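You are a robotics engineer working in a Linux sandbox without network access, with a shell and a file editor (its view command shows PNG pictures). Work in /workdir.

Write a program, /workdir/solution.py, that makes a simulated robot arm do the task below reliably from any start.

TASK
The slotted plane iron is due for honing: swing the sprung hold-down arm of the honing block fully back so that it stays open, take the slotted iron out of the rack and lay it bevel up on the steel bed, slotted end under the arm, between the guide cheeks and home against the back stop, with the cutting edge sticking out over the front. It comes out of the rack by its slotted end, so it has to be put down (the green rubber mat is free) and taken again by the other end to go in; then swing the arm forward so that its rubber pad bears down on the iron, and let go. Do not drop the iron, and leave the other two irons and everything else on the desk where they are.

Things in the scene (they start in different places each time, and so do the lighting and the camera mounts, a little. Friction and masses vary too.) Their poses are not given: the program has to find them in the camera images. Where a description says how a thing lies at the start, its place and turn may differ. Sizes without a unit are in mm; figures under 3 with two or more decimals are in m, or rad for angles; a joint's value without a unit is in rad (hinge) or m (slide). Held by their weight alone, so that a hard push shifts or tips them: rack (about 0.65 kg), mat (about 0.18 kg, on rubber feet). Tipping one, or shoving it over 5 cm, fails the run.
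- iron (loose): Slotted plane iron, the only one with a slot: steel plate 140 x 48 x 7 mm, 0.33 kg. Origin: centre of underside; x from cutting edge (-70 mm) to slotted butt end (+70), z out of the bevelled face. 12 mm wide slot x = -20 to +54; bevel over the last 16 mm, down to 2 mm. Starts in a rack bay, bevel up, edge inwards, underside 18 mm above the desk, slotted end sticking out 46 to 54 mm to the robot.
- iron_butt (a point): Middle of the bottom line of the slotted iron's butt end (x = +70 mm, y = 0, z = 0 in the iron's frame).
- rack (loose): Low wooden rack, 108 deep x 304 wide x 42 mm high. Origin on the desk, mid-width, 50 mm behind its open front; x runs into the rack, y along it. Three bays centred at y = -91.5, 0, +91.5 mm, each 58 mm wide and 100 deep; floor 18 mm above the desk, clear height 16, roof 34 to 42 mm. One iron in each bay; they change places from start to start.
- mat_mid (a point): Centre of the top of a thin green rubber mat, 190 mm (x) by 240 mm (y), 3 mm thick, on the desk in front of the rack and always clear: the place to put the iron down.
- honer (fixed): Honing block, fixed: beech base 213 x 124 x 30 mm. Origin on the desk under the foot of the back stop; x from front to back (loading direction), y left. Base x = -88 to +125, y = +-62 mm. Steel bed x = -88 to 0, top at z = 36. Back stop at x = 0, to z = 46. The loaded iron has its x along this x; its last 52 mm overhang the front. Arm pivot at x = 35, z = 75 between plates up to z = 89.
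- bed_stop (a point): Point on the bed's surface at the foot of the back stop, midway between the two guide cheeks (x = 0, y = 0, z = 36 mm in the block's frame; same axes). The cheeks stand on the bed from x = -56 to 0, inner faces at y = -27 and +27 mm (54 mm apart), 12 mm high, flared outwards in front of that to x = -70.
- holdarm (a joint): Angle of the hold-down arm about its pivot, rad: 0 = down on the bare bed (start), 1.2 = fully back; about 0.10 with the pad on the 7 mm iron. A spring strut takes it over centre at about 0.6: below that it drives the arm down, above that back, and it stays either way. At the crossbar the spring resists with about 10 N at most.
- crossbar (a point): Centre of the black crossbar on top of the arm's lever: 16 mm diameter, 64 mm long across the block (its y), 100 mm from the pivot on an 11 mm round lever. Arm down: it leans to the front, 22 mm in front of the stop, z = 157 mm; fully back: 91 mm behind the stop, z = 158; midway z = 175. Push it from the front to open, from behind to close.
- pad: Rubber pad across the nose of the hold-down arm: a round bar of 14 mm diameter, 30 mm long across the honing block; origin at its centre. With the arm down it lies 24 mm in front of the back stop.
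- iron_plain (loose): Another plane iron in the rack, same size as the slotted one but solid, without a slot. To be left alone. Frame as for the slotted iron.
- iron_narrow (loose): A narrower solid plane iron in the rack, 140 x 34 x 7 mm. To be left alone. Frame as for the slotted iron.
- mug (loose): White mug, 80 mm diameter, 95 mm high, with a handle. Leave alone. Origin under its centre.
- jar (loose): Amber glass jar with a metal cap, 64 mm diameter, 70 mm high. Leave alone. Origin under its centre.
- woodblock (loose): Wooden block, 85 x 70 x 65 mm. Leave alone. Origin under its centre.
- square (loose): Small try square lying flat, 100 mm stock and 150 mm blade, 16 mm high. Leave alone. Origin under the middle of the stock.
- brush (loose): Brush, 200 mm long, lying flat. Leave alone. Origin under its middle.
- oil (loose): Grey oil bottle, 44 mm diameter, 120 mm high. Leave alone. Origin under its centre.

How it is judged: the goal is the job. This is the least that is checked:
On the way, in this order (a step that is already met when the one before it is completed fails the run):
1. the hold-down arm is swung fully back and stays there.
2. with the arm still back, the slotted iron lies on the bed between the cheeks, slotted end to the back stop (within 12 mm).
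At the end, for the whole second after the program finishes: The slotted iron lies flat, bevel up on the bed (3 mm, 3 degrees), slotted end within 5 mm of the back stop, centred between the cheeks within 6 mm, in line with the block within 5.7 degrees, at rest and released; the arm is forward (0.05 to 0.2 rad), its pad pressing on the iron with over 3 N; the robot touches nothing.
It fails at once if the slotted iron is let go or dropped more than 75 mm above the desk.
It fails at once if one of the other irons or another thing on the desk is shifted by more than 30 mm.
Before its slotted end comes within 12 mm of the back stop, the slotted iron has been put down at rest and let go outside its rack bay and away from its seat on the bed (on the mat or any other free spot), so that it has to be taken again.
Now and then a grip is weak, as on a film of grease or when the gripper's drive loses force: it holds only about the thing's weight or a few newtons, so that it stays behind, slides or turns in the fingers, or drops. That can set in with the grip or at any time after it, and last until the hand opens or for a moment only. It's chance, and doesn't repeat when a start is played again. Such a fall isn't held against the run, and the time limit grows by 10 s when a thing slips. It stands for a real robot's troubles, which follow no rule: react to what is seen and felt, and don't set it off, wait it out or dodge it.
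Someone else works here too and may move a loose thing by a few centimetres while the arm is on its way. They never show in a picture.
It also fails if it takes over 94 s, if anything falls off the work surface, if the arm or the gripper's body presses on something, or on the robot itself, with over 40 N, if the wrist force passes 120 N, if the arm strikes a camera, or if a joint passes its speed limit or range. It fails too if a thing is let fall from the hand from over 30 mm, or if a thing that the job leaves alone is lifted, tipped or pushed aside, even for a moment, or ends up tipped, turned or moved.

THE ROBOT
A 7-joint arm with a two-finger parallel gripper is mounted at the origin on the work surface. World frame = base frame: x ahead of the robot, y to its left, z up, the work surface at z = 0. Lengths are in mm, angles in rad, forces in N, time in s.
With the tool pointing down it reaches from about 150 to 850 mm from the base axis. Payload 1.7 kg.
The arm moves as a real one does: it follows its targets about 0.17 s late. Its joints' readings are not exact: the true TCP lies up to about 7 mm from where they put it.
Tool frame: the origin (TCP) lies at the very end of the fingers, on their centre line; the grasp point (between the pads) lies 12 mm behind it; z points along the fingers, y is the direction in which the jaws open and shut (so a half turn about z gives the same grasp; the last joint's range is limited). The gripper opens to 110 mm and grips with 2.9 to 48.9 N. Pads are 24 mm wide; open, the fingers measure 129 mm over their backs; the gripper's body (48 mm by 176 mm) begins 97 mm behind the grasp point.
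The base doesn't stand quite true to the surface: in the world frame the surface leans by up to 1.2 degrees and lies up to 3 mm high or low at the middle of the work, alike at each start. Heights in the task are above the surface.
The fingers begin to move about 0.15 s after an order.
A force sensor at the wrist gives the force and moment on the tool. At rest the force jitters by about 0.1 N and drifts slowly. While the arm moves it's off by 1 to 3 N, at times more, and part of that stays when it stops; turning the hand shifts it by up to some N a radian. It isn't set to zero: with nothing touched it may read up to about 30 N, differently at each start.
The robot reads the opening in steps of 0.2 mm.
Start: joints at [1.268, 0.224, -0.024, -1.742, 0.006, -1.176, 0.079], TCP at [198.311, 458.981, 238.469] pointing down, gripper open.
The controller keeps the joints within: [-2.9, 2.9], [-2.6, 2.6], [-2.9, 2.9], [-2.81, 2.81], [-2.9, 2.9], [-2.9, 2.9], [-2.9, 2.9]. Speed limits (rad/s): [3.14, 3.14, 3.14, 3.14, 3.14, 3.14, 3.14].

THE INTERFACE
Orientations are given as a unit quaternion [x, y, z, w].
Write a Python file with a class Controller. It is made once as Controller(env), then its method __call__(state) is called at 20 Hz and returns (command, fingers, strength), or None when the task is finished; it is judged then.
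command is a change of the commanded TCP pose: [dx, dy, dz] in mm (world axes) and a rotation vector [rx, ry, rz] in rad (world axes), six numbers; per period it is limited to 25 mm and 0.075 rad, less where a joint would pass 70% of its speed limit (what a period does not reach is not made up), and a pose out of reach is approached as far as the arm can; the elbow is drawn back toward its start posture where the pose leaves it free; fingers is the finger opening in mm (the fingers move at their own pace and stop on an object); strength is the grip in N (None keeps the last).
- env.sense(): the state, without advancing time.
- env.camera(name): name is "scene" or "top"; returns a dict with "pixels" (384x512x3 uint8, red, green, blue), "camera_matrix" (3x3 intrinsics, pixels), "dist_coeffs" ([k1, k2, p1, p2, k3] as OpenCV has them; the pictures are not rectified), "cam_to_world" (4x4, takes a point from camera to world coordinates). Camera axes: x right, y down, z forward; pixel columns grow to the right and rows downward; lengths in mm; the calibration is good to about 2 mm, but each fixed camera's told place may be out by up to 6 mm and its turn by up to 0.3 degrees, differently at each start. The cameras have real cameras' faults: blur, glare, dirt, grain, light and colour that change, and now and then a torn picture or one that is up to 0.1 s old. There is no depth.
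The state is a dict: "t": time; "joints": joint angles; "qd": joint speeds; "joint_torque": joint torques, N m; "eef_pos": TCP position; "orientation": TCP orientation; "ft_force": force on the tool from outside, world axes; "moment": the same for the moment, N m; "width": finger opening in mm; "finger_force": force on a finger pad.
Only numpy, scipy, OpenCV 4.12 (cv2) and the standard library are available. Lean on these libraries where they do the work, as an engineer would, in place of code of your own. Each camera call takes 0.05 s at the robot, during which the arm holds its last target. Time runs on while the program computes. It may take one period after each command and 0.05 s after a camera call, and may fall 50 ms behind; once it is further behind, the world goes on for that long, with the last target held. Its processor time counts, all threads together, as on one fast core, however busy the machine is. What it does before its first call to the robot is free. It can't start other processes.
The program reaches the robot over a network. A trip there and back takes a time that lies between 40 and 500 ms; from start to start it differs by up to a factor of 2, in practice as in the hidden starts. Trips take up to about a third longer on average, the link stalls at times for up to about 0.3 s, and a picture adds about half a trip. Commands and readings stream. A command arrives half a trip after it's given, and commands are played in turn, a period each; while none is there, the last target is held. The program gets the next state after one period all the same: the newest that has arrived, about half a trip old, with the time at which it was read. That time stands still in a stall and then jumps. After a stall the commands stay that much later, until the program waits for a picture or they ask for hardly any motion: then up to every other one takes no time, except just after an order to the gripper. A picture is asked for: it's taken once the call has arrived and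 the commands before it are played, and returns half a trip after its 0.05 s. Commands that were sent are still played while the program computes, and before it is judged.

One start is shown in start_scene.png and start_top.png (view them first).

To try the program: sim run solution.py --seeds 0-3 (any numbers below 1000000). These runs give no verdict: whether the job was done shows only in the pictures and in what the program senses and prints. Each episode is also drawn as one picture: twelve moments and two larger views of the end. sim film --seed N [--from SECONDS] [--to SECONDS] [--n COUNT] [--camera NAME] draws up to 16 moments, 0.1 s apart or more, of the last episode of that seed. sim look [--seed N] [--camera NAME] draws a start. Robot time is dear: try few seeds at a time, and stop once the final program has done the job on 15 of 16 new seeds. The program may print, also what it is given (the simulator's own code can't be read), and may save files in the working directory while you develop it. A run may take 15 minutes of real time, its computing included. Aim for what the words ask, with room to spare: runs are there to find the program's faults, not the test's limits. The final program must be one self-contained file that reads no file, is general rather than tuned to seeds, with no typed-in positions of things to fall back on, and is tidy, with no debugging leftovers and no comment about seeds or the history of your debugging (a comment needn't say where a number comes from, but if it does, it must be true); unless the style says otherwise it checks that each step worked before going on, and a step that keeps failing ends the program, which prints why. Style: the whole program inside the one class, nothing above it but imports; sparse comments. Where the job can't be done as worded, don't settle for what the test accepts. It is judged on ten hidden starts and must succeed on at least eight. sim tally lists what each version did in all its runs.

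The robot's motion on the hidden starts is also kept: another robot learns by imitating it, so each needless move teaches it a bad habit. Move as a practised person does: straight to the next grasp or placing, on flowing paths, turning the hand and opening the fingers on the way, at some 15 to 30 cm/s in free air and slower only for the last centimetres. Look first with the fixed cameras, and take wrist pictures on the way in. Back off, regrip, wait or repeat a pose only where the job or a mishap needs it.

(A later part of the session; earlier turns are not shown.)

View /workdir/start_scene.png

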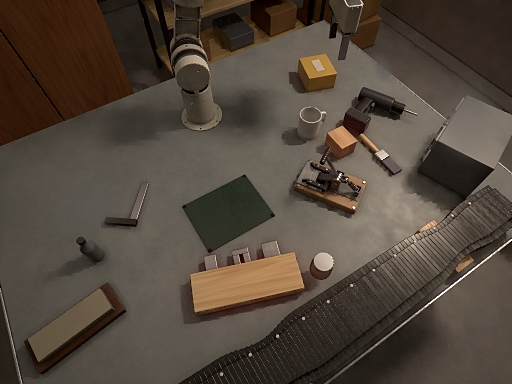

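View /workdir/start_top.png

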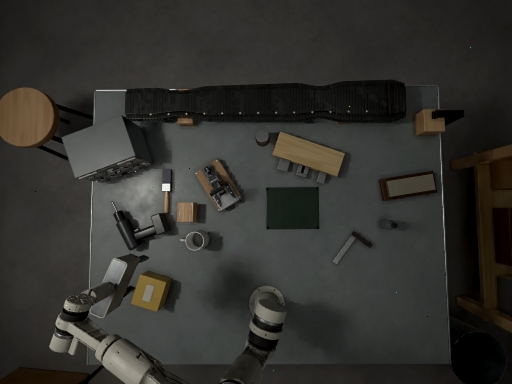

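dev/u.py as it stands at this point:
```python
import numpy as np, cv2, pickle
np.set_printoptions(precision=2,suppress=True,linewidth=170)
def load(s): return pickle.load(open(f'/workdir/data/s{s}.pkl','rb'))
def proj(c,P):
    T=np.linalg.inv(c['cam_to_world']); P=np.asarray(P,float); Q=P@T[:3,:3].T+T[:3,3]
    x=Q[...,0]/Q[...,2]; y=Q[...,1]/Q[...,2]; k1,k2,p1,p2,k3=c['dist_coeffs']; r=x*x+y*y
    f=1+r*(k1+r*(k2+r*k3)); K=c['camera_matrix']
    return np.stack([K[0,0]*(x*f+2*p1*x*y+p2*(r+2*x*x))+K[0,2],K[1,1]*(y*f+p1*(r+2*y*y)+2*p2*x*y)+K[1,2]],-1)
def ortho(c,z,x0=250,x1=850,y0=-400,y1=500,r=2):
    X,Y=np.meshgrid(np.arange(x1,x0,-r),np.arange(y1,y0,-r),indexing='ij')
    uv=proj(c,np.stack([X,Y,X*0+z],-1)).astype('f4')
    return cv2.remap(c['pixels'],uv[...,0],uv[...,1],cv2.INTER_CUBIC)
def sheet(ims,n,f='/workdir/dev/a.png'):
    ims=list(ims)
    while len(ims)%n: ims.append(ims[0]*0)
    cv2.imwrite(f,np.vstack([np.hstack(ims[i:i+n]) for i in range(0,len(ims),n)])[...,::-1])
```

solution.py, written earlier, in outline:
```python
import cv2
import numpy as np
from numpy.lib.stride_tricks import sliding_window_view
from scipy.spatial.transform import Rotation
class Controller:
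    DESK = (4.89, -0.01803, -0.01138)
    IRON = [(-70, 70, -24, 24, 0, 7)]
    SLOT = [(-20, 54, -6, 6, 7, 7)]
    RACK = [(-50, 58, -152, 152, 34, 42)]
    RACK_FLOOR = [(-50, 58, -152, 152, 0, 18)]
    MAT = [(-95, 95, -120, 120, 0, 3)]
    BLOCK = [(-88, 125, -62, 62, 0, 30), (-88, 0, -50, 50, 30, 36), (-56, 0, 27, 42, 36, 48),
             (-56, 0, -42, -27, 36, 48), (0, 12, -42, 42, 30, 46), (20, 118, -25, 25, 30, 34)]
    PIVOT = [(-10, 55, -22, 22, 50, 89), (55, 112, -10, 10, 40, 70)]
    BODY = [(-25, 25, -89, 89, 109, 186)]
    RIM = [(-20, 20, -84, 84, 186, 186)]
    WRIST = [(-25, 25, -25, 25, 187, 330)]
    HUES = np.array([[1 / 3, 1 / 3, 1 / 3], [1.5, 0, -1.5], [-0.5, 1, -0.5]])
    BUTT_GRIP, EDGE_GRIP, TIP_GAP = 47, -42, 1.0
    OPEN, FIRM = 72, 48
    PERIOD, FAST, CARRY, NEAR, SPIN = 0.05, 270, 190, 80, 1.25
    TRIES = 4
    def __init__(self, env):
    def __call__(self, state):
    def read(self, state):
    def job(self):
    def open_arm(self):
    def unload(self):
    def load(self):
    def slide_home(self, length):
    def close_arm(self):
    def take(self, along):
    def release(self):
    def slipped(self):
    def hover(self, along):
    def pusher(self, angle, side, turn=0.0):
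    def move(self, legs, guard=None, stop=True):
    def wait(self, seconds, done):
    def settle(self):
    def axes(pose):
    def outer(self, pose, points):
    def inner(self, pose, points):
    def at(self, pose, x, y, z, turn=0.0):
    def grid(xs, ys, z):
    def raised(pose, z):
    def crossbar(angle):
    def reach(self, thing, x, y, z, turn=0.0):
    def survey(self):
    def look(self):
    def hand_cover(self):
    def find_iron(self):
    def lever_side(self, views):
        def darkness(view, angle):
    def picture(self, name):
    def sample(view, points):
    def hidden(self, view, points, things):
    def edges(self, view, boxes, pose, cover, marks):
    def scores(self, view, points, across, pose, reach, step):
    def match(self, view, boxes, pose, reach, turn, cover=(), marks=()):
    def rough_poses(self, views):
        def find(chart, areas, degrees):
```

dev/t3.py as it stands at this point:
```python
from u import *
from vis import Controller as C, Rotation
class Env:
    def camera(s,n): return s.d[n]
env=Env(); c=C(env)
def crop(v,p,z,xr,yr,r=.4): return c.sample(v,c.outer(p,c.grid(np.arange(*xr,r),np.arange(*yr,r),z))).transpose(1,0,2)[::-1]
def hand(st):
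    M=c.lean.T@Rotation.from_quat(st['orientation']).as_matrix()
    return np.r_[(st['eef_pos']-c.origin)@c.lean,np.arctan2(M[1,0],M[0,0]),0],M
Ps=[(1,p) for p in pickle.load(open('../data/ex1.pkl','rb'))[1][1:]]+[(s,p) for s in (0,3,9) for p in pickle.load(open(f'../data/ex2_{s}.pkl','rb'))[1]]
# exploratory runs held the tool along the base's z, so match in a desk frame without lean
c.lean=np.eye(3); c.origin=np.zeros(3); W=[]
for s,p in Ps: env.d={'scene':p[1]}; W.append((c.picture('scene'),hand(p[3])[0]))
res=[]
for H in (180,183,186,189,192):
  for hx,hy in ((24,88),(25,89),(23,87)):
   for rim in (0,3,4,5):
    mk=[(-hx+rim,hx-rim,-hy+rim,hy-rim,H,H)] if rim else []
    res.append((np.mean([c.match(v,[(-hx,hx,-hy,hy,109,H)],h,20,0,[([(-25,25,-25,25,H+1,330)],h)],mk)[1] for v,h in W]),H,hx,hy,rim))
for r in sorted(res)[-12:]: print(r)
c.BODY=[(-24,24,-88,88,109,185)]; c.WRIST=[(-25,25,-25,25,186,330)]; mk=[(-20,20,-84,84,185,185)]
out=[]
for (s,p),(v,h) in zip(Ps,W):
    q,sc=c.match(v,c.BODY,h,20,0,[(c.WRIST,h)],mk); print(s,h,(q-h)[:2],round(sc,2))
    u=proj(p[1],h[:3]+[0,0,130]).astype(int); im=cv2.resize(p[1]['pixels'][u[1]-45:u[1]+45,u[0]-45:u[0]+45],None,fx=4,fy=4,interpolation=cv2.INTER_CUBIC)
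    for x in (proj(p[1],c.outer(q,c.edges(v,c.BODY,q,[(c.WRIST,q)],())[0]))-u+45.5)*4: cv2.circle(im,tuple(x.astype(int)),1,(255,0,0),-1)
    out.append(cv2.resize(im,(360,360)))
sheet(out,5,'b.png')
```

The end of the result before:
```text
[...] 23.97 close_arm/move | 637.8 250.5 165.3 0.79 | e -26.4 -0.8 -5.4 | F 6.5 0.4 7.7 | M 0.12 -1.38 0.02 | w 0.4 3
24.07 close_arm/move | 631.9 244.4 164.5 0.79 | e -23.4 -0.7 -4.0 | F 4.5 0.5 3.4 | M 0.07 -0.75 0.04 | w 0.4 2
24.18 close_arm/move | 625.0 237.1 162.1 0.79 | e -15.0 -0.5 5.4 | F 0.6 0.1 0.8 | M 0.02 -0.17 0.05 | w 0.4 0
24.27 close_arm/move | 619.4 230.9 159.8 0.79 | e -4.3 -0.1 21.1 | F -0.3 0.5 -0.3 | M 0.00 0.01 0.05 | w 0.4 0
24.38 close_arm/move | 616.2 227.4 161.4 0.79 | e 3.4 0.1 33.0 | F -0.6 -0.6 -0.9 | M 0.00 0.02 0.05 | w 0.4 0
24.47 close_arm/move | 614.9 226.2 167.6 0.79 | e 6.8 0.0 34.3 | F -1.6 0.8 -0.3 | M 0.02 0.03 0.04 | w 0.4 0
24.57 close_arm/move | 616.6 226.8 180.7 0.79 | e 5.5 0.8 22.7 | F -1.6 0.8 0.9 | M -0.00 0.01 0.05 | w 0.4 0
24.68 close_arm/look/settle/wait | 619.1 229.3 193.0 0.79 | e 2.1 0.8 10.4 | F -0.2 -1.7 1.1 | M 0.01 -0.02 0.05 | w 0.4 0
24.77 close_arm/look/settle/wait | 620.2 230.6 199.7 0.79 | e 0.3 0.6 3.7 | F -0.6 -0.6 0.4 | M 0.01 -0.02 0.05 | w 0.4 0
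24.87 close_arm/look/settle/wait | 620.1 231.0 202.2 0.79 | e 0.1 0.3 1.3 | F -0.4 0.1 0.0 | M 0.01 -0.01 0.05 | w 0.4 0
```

```bash
cd /workdir/dev; cat > ov.py <<'E'
from u import *
import sys; sys.path.insert(0,'/workdir')
from solution import Controller as C
class Env:
    def camera(s,n): return s.d
env=Env(); c=C(env); out=[]
for seed in sys.argv[1:]:
  L,P=pickle.load(open(f'/workdir/data/r{seed}.pkl','rb'))
  for i,p in enumerate(P):
    if p['name']!='scene' or 'iron' not in p: continue
    q=P[min(i+1,len(P)-1)]
    env.d=p['shot']; v=c.picture('scene'); pr=lambda X: proj(p['shot'],X@c.lean.T+c.origin)
    h=p['target']+q['offset']; u=pr(c.outer(h,[20,0,60])).astype(int); k=4; n=55
    im=cv2.resize(cv2.copyMakeBorder(p['shot']['pixels'],n,n,n,n,0)[u[1]:u[1]+2*n,u[0]:u[0]+2*n],None,fx=k,fy=k,interpolation=cv2.INTER_CUBIC)
    for B,pose,mk,col in ((c.BODY,h,(),(255,0,0)),(c.IRON,q['iron'],c.SLOT,(0,255,255)),(c.BLOCK,q['block'],(),(0,255,0)),(c.RACK,q['rack'],(),(0,0,255))):
        for x in (pr(c.outer(pose,c.edges(v,B,pose,[],mk)[0]))-u+n+.5)*k: cv2.circle(im,tuple(x.astype(int)),1,col,-1)
    cv2.putText(im,'%s %.1f'%(seed,p['t']),(5,20),0,.6,(255,255,0)); out.append(im)
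sheet(out,min(len(out),5 if len(out)>6 else 3))
E
python3 ov.py 3
```

View /workdir/dev/a.png

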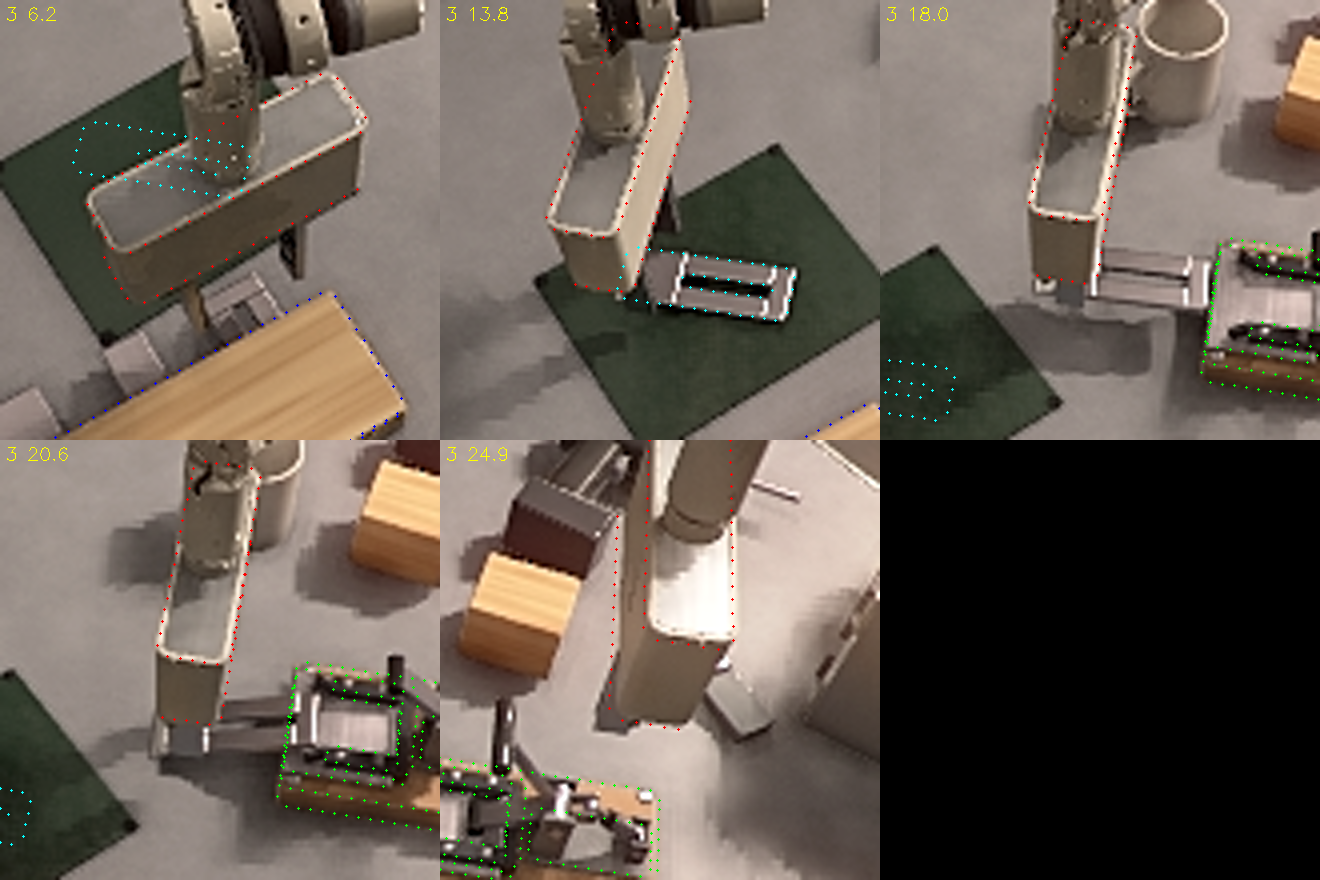

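```bash
cd /workdir/dev; cat > t4.py <<'E'
from u import *
import sys; sys.path.insert(0,'/workdir')
from solution import Controller as C, Rotation
class Env:
    def camera(s,n): return s.d
env=Env(); c=C(env); c0=C(env); c0.lean=np.eye(3); c0.origin=np.zeros(3)
def hand(st):
    M=Rotation.from_quat(st['orientation']).as_matrix()
    return np.r_[st['eef_pos'],np.arctan2(M[1,0],M[0,0]),0]
Ps=[(1,p) for p in pickle.load(open('../data/ex1.pkl','rb'))[1][1:]]+[(s,p) for s in (0,3,9) for p in pickle.load(open(f'../data/ex2_{s}.pkl','rb'))[1]]
W=[]
for s,p in Ps: env.d=p[1]; W.append((c0.picture('scene'),hand(p[3])))
S=np.array([s for s,p in Ps])
for z0,z1,hx,hy in [(109,186,25,89),(115,192,24.5,88.5),(121,198,24.5,88),(124,201,24.5,88),(127,204,24.5,88),(121,201,24.5,88),(124,198,24.5,88),(121,198,24,87),(121,198,25,89)]:
    R=[c0.match(v,[(-hx,hx,-hy,hy,z0,z1)],h,15,0,[([(-25,25,-25,25,z1+1,330)],h)],[(-hx+5,hx-5,-hy+5,hy-5,z1,z1)]) for v,h in W] if (setattr(C,'edges',C.edges) or 1) else 0
    O=np.array([(r[0]-h)[:2] for r,(v,h) in zip(R,W)]); m=np.array([O[S==s].mean(0) for s in S])
    print(z0,z1,hx,hy,'q %.3f'%np.mean([r[1] for r in R]),'sd',(O-m).std(0),[O[S==s].mean(0) for s in (1,0,3,9)])
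L,P=pickle.load(open('../data/r3.pkl','rb')); out=[]
for i,z,g in ((4,10,P[5]['iron']),):
    env.d=P[i]['shot']; v=c.picture('scene'); a=(c.sample(v,c.outer(g,c.grid(np.arange(-90,90,.2),np.arange(-45,45,.2),7))).transpose(1,0,2)[::-1]*120).clip(0,255).astype('u1').copy()
    q=lambda x,y:(int((x+90)/.2),int((45-y)/.2))
    for B in c.IRON+c.SLOT: cv2.rectangle(a,q(B[0],B[2]),q(B[1],B[3]),(0,255,0))
    out.append(a)
sheet(out,1)
E
sed -i 's/max(1, (high - low) \/\/ 10)/max(1, int(high - low) \/\/ 10)/' ../solution.py; python3 t4.py
```

View /workdir/dev/a.png

```text
109 186 25 89 q 2.107 sd [1.75 3.27] [array([-4.51,  8.22]), array([-14.95,   6.35]), array([-7.16,  5.13]), array([-11.48,   9.29])]
115 192 24.5 88.5 q 2.123 sd [1.23 2.39] [array([-1.44,  5.25]), array([-10.83,   4.74]), array([-3.27,  3.53]), array([-7.47,  7.75])]
121 198 24.5 88 q 2.135 sd [1.01 1.46] [array([1.83, 2.82]), array([-7.47,  3.58]), array([0.54, 1.94]), array([-3.78,  6.27])]
124 201 24.5 88 q 2.146 sd [1.06 1.18] [array([3.32, 1.53]), array([-5.76,  2.9 ]), array([2.26, 1.19]), array([-2.05,  5.43])]
127 204 24.5 88 q 2.139 sd [1.22 1.05] [array([4.85, 0.17]), array([-4.15,  2.29]), array([3.99, 0.33]), array([-0.29,  4.63])]
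121 201 24.5 88 q 2.151 sd [1.06 1.11] [array([2.82, 1.73]), array([-6.32,  2.59]), array([2.22, 1.16]), array([-2.48,  5.4 ])]
124 198 24.5 88 q 2.093 sd [1.15 1.47] [array([2.28, 2.65]), array([-7.16,  3.47]), array([0.59, 1.99]), array([-3.62,  6.09])]
121 198 24 87 q 2.049 sd [0.99 1.12] [array([2.26, 2.38]), array([-6.44,  3.36]), array([0.97, 1.61]), array([-3.21,  5.19])]
121 198 25 89 q 2.096 sd [1.06 1.55] [array([1.46, 3.01]), array([-8.26,  3.73]), array([0.23, 2.27]), array([-4.34,  6.17])]
```

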